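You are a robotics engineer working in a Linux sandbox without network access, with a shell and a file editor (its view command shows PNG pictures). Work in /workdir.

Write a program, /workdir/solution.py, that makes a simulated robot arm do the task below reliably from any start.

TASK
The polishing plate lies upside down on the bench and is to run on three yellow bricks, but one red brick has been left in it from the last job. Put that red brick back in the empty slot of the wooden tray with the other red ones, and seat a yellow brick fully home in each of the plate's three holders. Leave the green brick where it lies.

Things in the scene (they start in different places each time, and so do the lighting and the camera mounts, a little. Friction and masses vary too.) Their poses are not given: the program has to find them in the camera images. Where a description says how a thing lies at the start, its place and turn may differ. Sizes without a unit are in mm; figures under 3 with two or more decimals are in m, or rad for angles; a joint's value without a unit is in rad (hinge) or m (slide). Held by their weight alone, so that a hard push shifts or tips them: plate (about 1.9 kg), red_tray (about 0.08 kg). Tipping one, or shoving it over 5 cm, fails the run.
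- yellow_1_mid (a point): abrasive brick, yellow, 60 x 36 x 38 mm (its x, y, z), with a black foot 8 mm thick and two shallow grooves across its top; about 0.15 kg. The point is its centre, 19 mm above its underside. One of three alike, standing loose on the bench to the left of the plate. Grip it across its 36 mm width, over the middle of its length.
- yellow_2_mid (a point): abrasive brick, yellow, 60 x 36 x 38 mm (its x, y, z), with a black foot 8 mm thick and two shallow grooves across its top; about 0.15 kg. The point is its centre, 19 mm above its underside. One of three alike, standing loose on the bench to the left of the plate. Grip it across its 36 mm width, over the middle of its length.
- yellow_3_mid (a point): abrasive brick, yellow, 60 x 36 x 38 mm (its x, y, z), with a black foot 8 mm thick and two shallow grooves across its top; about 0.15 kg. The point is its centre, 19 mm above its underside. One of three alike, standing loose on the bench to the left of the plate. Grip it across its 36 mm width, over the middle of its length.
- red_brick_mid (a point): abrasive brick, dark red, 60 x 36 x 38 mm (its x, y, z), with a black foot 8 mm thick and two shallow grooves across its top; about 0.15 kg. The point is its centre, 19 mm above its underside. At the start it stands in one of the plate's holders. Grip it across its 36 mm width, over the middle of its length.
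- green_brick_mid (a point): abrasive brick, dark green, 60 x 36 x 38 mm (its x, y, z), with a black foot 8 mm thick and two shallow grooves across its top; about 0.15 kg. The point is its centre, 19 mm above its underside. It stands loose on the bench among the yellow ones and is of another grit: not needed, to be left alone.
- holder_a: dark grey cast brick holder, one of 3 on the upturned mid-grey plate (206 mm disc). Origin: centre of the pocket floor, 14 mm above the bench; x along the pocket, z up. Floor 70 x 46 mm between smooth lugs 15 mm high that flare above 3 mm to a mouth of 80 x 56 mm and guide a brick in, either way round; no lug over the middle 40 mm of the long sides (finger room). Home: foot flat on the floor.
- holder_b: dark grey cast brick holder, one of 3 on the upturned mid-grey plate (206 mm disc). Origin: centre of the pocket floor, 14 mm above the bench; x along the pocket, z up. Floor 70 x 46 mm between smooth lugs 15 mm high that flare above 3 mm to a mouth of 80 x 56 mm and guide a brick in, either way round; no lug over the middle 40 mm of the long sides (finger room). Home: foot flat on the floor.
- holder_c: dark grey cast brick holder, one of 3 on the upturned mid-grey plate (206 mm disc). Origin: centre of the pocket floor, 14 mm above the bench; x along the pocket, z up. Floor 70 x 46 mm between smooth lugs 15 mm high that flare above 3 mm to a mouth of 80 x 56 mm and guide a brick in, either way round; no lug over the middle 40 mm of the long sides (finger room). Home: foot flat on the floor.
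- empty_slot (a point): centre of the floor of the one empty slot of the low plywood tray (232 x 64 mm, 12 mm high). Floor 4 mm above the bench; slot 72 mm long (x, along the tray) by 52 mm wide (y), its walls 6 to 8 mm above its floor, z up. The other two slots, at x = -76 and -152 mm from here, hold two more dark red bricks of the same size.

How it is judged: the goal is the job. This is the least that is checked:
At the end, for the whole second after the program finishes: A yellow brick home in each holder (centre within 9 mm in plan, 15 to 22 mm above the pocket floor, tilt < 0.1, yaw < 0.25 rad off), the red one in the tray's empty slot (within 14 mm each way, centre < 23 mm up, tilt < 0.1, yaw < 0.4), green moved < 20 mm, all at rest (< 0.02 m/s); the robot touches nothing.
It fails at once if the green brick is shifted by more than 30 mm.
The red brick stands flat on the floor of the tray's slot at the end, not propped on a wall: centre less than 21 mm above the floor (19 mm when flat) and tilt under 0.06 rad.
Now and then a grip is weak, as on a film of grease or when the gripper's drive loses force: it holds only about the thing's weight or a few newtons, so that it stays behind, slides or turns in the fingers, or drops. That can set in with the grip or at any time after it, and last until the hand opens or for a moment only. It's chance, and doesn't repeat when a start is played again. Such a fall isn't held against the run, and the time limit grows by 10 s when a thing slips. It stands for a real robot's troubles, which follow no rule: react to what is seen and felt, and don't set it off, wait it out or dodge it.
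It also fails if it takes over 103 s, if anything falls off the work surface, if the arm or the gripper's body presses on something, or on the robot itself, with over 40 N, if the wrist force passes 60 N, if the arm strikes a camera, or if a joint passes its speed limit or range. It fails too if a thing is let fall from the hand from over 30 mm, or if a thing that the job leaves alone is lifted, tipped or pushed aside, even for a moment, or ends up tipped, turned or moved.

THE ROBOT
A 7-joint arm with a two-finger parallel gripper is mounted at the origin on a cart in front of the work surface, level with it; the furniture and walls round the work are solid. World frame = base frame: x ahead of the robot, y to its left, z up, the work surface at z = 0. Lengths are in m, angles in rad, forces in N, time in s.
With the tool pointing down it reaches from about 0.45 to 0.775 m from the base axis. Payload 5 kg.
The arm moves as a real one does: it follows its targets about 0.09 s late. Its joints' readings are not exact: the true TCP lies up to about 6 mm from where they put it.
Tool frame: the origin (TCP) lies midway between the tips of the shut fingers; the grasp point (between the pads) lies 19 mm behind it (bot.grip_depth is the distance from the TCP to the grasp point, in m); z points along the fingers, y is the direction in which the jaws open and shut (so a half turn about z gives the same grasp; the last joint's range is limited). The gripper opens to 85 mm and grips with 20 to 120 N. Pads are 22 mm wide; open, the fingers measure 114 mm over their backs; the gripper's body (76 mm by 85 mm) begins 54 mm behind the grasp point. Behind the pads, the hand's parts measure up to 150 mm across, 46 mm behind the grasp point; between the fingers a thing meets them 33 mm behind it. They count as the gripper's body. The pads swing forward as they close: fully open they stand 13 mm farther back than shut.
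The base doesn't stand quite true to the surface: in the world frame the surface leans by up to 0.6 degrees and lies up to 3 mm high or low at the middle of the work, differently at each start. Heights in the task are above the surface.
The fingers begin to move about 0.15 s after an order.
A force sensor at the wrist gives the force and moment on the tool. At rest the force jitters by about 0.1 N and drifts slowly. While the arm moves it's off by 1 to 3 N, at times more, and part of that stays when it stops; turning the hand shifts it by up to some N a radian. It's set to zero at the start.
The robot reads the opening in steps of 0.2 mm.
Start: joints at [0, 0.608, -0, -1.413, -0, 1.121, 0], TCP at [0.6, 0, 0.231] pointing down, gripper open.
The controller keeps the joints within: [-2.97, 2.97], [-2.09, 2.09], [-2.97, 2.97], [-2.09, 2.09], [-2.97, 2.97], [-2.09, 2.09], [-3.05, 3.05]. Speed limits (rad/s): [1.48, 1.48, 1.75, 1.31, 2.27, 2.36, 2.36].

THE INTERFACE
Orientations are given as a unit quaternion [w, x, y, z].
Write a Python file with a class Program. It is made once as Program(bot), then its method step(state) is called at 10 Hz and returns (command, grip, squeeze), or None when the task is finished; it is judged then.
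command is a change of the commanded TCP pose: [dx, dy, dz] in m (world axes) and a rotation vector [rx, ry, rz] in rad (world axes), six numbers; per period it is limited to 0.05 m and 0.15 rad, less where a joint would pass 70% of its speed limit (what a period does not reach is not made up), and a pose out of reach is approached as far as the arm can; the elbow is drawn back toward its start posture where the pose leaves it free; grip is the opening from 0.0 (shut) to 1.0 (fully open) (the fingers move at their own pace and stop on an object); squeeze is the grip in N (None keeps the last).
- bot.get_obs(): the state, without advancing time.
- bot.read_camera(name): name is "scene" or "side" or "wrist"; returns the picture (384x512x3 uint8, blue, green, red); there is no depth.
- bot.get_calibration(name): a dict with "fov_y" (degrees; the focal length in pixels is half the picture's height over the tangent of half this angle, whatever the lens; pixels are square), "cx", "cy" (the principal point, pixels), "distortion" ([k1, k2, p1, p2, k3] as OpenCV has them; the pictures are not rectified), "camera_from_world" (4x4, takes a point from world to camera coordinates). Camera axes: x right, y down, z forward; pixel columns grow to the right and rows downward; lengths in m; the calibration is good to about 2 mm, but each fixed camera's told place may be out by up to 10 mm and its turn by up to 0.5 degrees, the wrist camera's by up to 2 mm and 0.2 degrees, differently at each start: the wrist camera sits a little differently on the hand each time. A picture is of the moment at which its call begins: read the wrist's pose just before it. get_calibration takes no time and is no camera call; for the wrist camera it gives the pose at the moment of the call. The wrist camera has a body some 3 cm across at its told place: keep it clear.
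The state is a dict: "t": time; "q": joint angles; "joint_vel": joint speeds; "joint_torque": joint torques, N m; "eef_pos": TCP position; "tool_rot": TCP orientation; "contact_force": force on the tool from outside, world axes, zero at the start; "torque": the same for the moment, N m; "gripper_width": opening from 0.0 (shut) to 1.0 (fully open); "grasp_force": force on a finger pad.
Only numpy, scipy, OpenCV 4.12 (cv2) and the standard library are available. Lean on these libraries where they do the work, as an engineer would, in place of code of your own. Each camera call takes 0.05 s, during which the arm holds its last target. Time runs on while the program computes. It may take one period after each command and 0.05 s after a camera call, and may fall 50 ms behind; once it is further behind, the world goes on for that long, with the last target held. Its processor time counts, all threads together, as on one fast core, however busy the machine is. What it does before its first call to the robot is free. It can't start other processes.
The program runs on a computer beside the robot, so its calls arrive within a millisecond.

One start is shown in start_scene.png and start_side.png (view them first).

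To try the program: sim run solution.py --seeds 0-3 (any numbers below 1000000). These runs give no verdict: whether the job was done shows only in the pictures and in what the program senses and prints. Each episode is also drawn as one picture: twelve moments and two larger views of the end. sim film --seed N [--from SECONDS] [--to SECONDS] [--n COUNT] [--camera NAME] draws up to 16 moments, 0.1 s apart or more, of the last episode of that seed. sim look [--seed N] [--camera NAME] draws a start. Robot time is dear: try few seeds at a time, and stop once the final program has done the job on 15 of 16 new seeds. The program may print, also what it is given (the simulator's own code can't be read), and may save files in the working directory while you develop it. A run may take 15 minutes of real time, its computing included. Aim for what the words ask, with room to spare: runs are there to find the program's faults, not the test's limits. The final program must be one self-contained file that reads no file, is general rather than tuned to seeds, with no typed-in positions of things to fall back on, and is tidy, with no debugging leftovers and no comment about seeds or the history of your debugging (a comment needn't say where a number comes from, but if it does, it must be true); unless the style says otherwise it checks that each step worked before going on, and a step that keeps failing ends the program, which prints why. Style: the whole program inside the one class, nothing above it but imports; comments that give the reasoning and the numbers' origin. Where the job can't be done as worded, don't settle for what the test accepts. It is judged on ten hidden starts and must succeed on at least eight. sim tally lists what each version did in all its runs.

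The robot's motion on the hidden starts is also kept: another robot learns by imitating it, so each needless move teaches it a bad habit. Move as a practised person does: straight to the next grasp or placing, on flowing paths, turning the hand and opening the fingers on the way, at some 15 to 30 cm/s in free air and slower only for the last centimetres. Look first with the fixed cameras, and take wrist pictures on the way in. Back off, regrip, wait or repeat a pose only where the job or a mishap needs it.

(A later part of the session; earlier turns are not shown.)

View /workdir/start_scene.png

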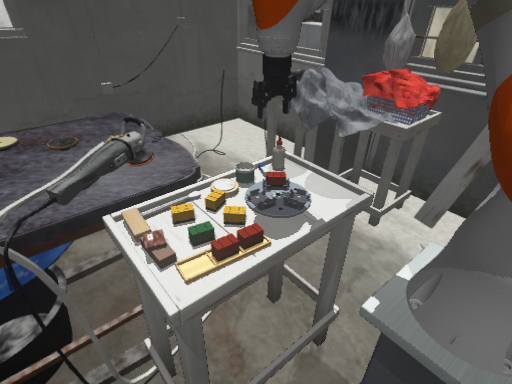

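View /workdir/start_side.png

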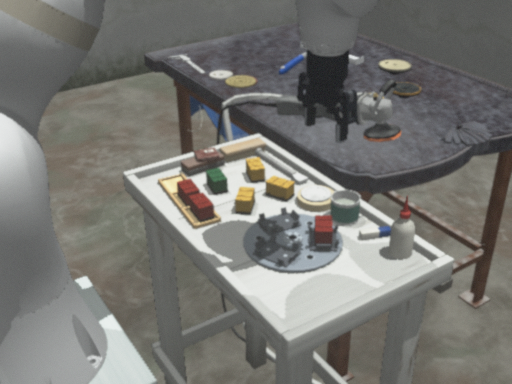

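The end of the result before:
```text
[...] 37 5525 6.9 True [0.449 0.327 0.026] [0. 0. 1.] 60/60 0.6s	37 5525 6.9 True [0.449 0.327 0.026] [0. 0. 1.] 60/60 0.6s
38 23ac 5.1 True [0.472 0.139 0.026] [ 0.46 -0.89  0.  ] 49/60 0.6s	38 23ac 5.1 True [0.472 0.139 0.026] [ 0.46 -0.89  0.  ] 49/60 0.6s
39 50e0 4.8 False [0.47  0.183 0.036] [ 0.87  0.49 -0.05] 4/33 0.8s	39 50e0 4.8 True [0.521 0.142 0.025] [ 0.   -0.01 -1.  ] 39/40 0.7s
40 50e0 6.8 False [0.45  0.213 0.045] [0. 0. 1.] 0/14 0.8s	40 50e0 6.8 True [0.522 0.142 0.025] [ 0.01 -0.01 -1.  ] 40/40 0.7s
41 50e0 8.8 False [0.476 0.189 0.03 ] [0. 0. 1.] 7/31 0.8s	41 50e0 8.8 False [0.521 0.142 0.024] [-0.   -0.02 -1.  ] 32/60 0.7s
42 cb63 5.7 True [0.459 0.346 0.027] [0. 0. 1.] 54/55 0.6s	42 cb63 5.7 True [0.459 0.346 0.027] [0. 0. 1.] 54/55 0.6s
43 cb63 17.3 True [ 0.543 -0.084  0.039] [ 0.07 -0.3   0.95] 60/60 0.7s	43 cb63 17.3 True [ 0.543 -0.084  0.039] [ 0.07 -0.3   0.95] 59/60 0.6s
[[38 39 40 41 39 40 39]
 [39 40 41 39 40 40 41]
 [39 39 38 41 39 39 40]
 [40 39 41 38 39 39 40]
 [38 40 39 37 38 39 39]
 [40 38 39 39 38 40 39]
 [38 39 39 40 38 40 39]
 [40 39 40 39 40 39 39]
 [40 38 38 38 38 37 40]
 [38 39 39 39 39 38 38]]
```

```bash
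cd /workdir && awk 'length>120' solution.py; sim run solution.py --seeds 100-103
```

```text
seed 100: ran (22.61 s, 0.31 s of it while the program computed)
  peaks (forces smoothed over 0.04 s; joint_speed as a share of its limit): {'wrist_N': 6.43, 'joint_speed': 0.6}
  printed:
     21.3 s: done: all four bricks were seen home
seed 101: ran (22.38 s, 0.38 s of it while the program computed)
  peaks (forces smoothed over 0.04 s; joint_speed as a share of its limit): {'wrist_N': 6.59, 'joint_speed': 0.53}
  printed:
     21.1 s: done: all four bricks were seen home
seed 102: ran (22.21 s, 0.31 s of it while the program computed)
  peaks (forces smoothed over 0.04 s; joint_speed as a share of its limit): {'wrist_N': 5.18, 'joint_speed': 0.61}
  printed:
     20.9 s: done: all four bricks were seen home
seed 103: ran (22.79 s, 0.29 s of it while the program computed)
  peaks (forces smoothed over 0.04 s; joint_speed as a share of its limit): {'wrist_N': 6.52, 'joint_speed': 0.61}
  printed:
     21.5 s: done: all four bricks were seen home
seed 100 drawn, picture: /workdir/pics/film_48_100.png
seed 101 drawn, picture: /workdir/pics/film_48_101.png
seed 102 drawn, picture: /workdir/pics/film_48_102.png
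seed 103 drawn, picture: /workdir/pics/film_48_103.png
4 run
```

View /workdir/pics/film_48_100.png

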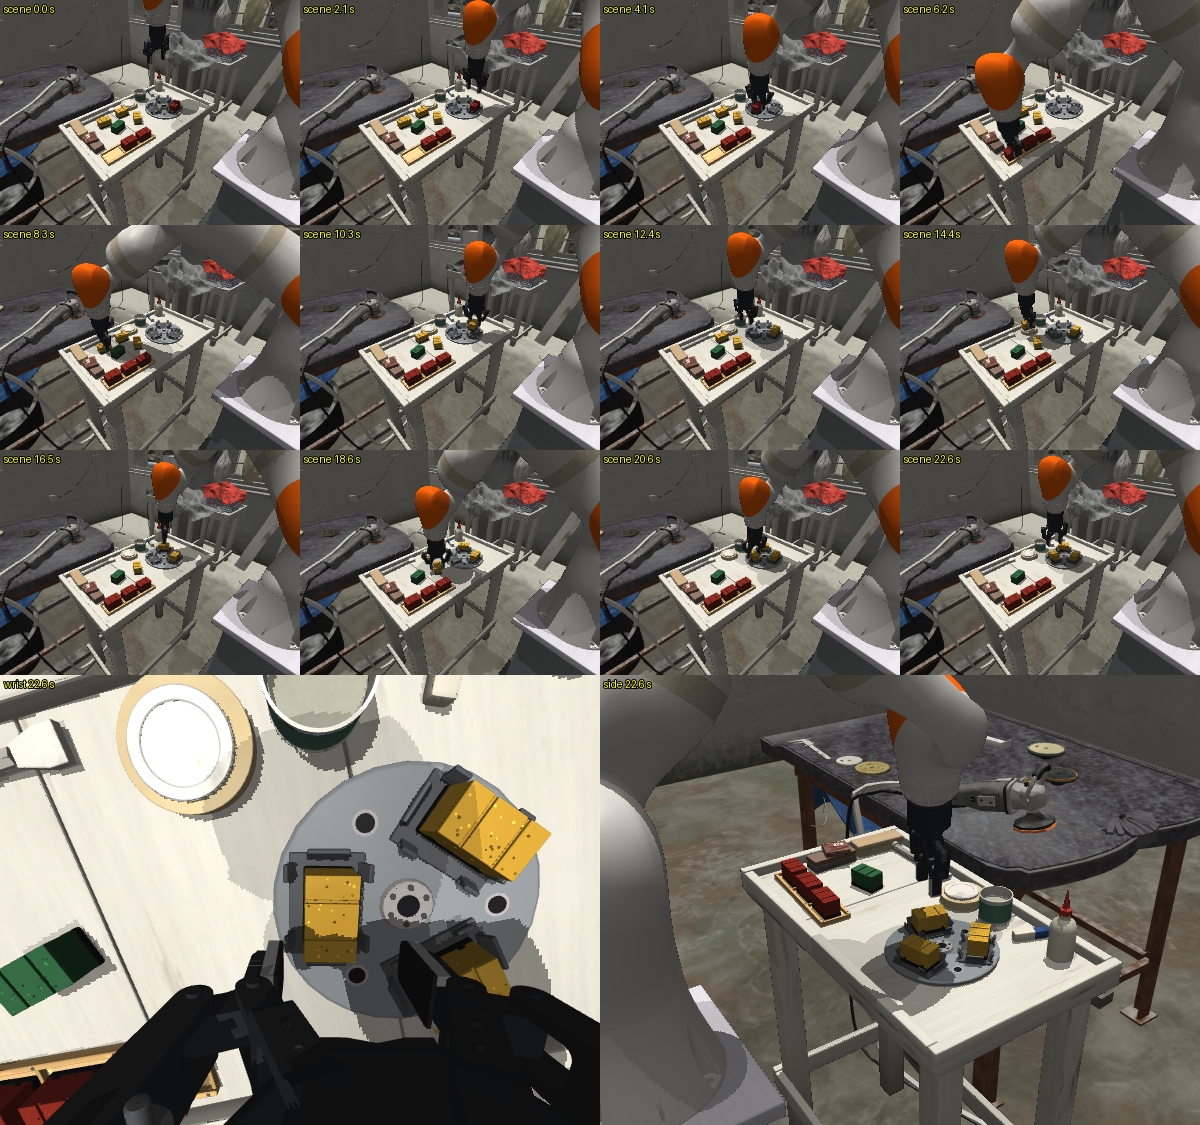

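```bash
cd /workdir && sim run solution.py --seeds 104-109
```

```text
seed 104: ran (22.93 s, 0.43 s of it while the program computed)
  peaks (forces smoothed over 0.04 s; joint_speed as a share of its limit): {'wrist_N': 4.98, 'joint_speed': 0.57}
  printed:
     21.6 s: done: all four bricks were seen home
seed 105: ran (22.37 s, 0.47 s of it while the program computed)
  peaks (forces smoothed over 0.04 s; joint_speed as a share of its limit): {'wrist_N': 4.98, 'joint_speed': 0.63}
  printed:
     21.1 s: done: all four bricks were seen home
seed 106: ran (22.47 s, 0.38 s of it while the program computed)
  peaks (forces smoothed over 0.04 s; joint_speed as a share of its limit): {'wrist_N': 7.98, 'joint_speed': 0.65}
  printed:
     21.2 s: done: all four bricks were seen home
seed 107: ran (21.34 s, 0.44 s of it while the program computed)
  peaks (forces smoothed over 0.04 s; joint_speed as a share of its limit): {'wrist_N': 5.93, 'joint_speed': 0.45}
  printed:
     20.0 s: done: all four bricks were seen home
seed 108: ran (21.44 s, 0.34 s of it while the program computed)
  peaks (forces smoothed over 0.04 s; joint_speed as a share of its limit): {'wrist_N': 5.66, 'joint_speed': 0.54}
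  printed:
     20.1 s: done: all four bricks were seen home
seed 109: ran (22.07 s, 0.37 s of it while the program computed)
  peaks (forces smoothed over 0.04 s; joint_speed as a share of its limit): {'wrist_N': 5.92, 'joint_speed': 0.58}
  printed:
     20.8 s: done: all four bricks were seen home
seed 104 drawn, picture: /workdir/pics/film_54_104.png
seed 105 drawn, picture: /workdir/pics/film_54_105.png
seed 106 drawn, picture: /workdir/pics/film_54_106.png
seed 107 drawn, picture: /workdir/pics/film_54_107.png
seed 108 drawn, picture: /workdir/pics/film_54_108.png
seed 109 drawn, picture: /workdir/pics/film_54_109.png
6 run
```

```bash
cd /workdir && sim run solution.py --seeds 110-115
```

```text
seed 110: ran (23.17 s, 0.47 s of it while the program computed)
  peaks (forces smoothed over 0.04 s; joint_speed as a share of its limit): {'wrist_N': 8.05, 'joint_speed': 0.59}
  printed:
     21.9 s: done: all four bricks were seen home
seed 111: ran (22.94 s, 0.49 s of it while the program computed)
  peaks (forces smoothed over 0.04 s; joint_speed as a share of its limit): {'wrist_N': 14.85, 'joint_speed': 0.64}
  printed:
     21.6 s: done: all four bricks were seen home
seed 112: ran (23.27 s, 0.47 s of it while the program computed)
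  peaks (forces smoothed over 0.04 s; joint_speed as a share of its limit): {'wrist_N': 9.19, 'joint_speed': 0.49}
  printed:
     22.0 s: done: all four bricks were seen home
seed 113: ran (23.57 s, 0.47 s of it while the program computed)
  peaks (forces smoothed over 0.04 s; joint_speed as a share of its limit): {'wrist_N': 5.88, 'joint_speed': 0.53}
  printed:
     22.3 s: done: all four bricks were seen home
seed 114: ran (22.01 s, 0.41 s of it while the program computed)
  peaks (forces smoothed over 0.04 s; joint_speed as a share of its limit): {'wrist_N': 4.98, 'joint_speed': 0.59}
  printed:
     20.7 s: done: all four bricks were seen home
seed 115: ran (21.26 s, 0.46 s of it while the program computed)
  peaks (forces smoothed over 0.04 s; joint_speed as a share of its limit): {'wrist_N': 4.66, 'joint_speed': 0.54}
  printed:
     20.0 s: done: all four bricks were seen home
seed 110 drawn, picture: /workdir/pics/film_60_110.png
seed 111 drawn, picture: /workdir/pics/film_60_111.png
seed 112 drawn, picture: /workdir/pics/film_60_112.png
seed 113 drawn, picture: /workdir/pics/film_60_113.png
seed 114 drawn, picture: /workdir/pics/film_60_114.png
seed 115 drawn, picture: /workdir/pics/film_60_115.png
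6 run
```

```bash
cd /workdir && python3 - <<'E'
import cv2,glob,numpy as np
W,S=[],[]
for s in range(100,116):
    im=cv2.imread(sorted(glob.glob(f'pics/film_*_{s}.png'))[-1])
    w=cv2.resize(im[675:,:600],(480,360),interpolation=cv2.INTER_AREA); d=cv2.resize(im[800:1060,720:1140],(504,312),interpolation=cv2.INTER_CUBIC)
    for x,T in((w,W),(d,S)):
        x=x.copy(); cv2.putText(x,str(s),(5,40),0,.8,(255,0,255),2); T.append(x)
for n,T in(('o1',W),('o2',S)): cv2.imwrite(n+'.png',np.vstack([np.hstack(T[i:i+4]) for i in range(0,16,4)]))
E
sim tally | tail -3
```

View /workdir/o1.png

View /workdir/o2.png

```text
version 10, devf.py: 3 runs, on seeds 22-24; peak wrist force 65 N, highest fall 48 mm, largest shift of a thing to be left alone 0 mm
version 11, devf.py: 4 runs, on seeds 22-25; peak wrist force 70 N, highest fall 47 mm, largest shift of a thing to be left alone 14 mm
version 12, solution.py as it stands: 16 runs, on seeds 100-115; peak wrist force 15 N, highest fall 2 mm, largest shift of a thing to be left alone 0 mm
```

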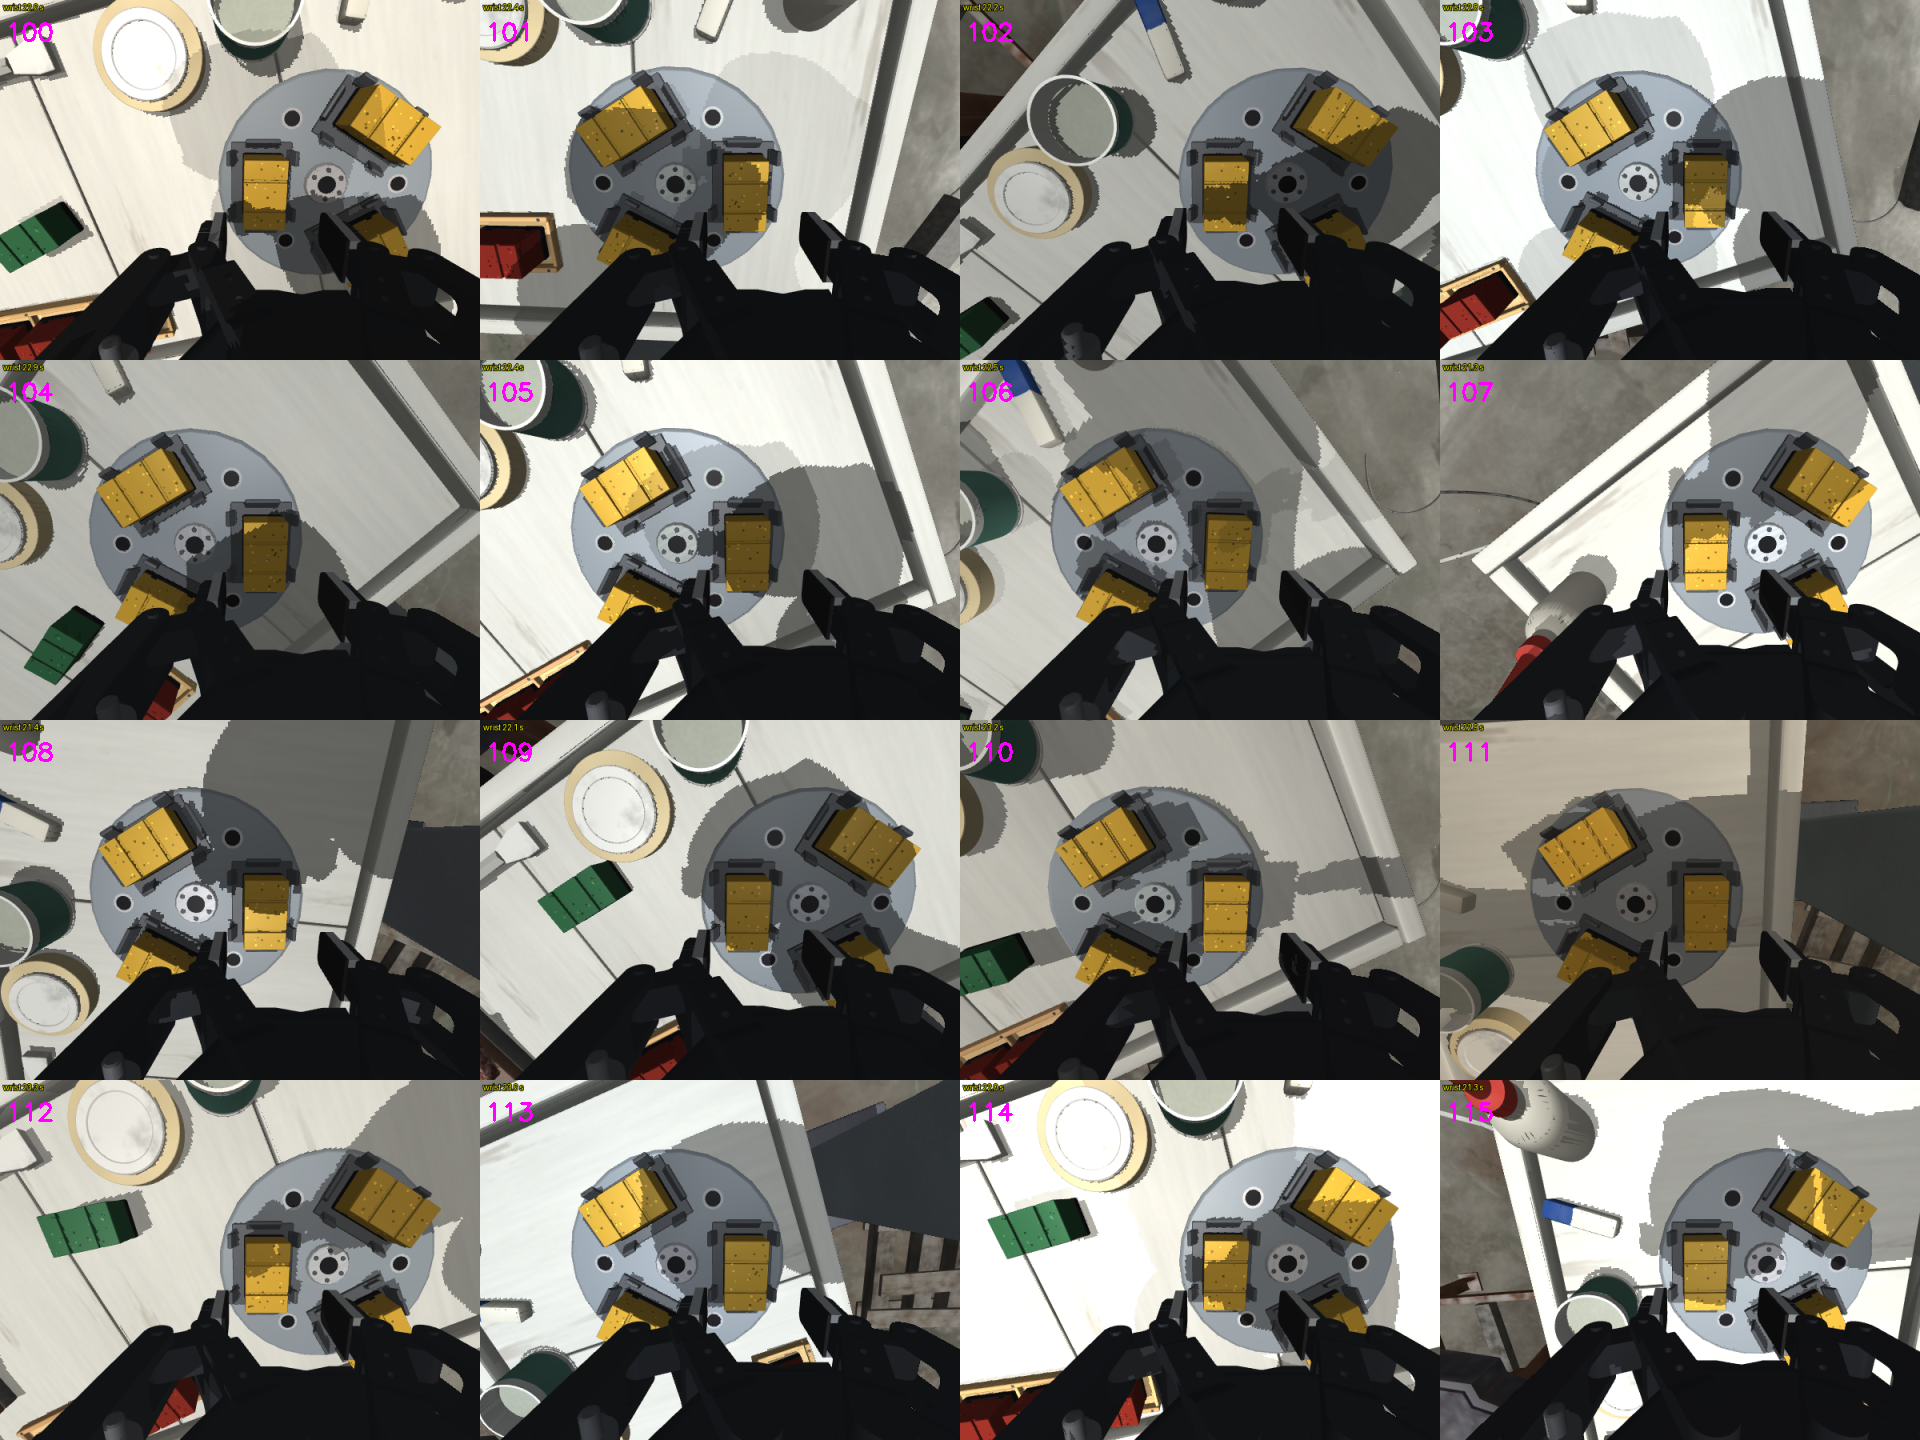

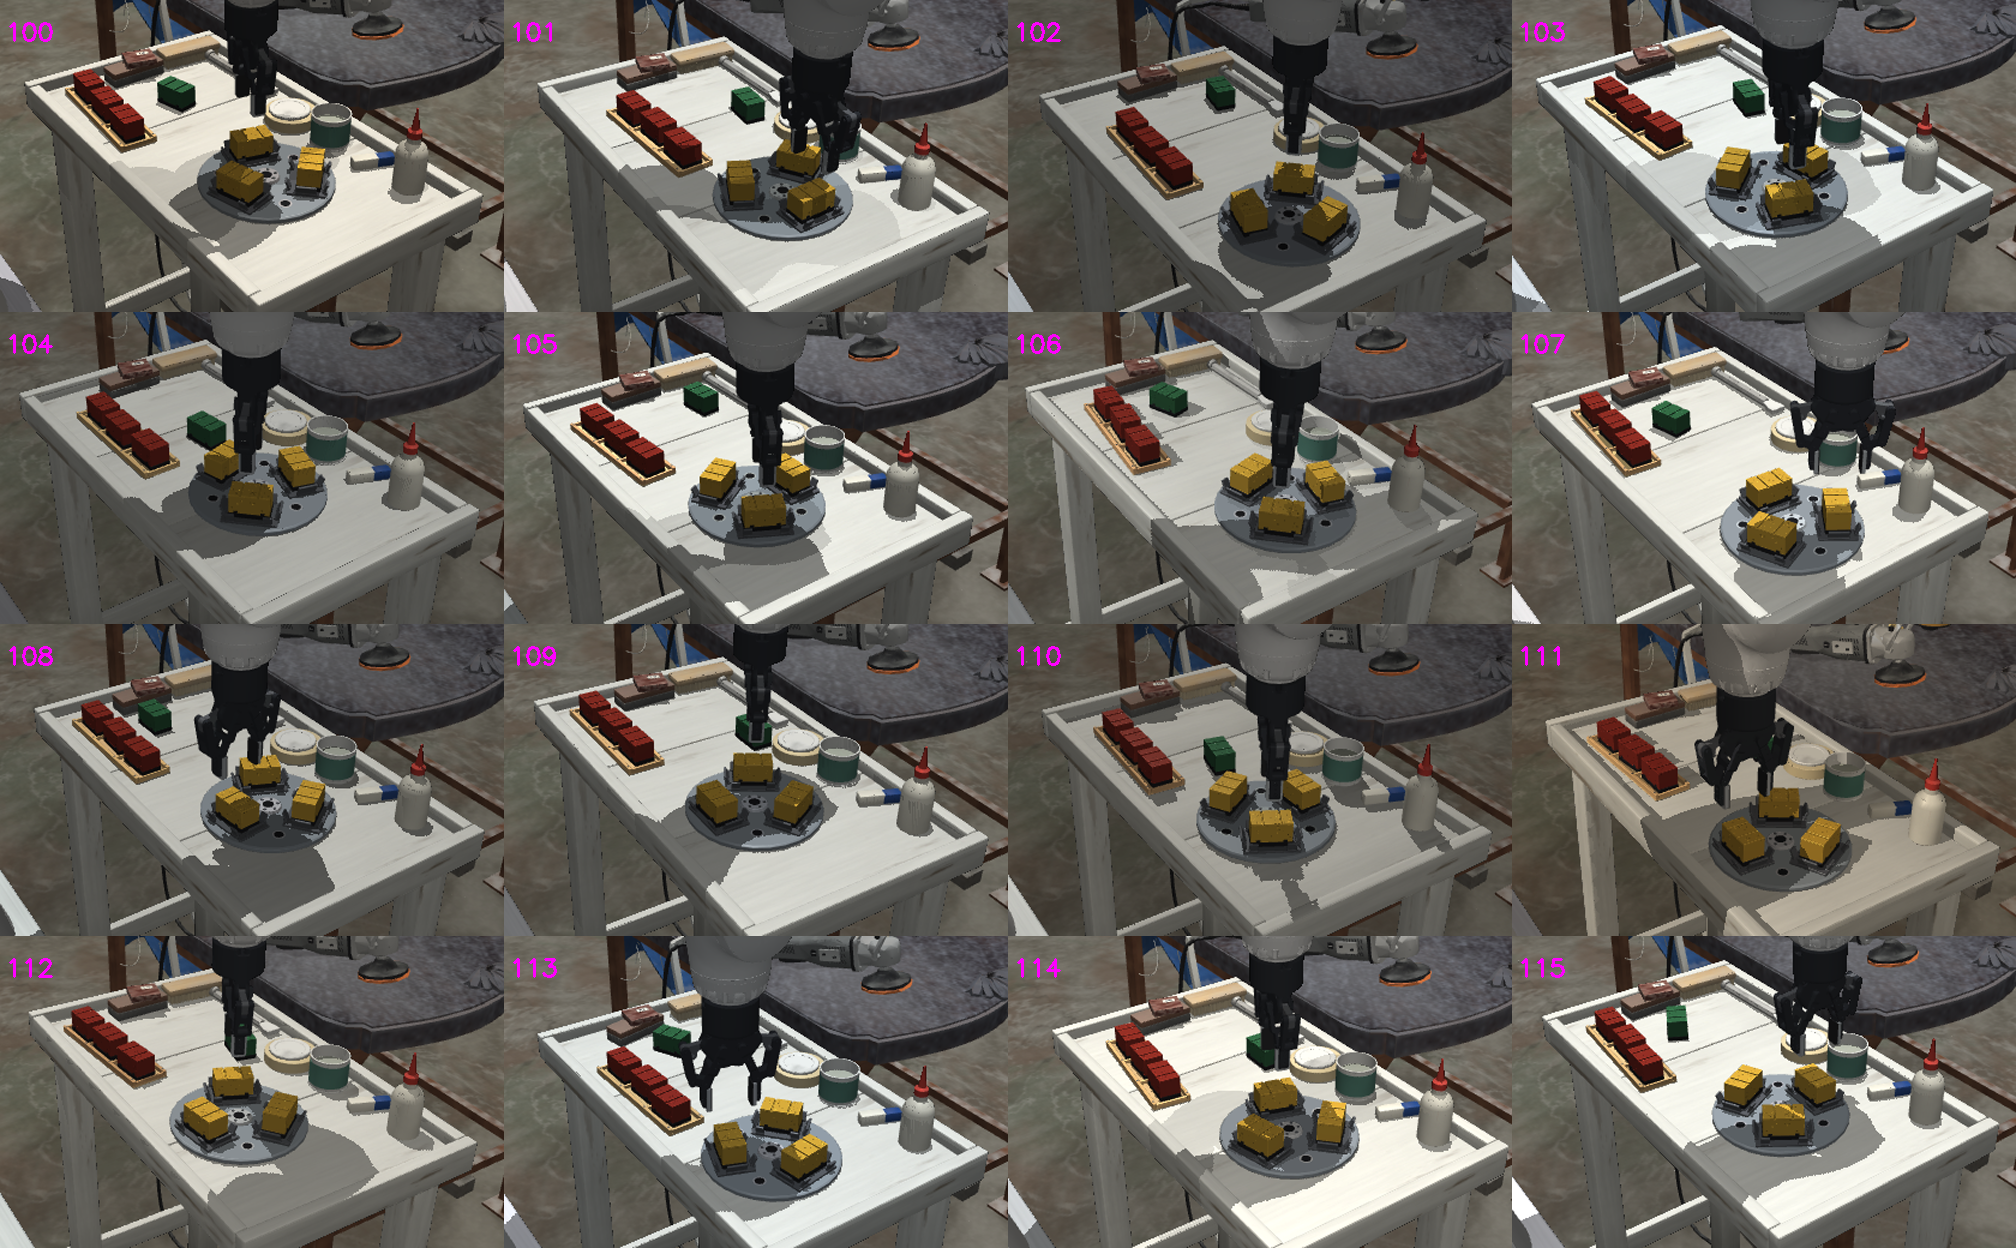

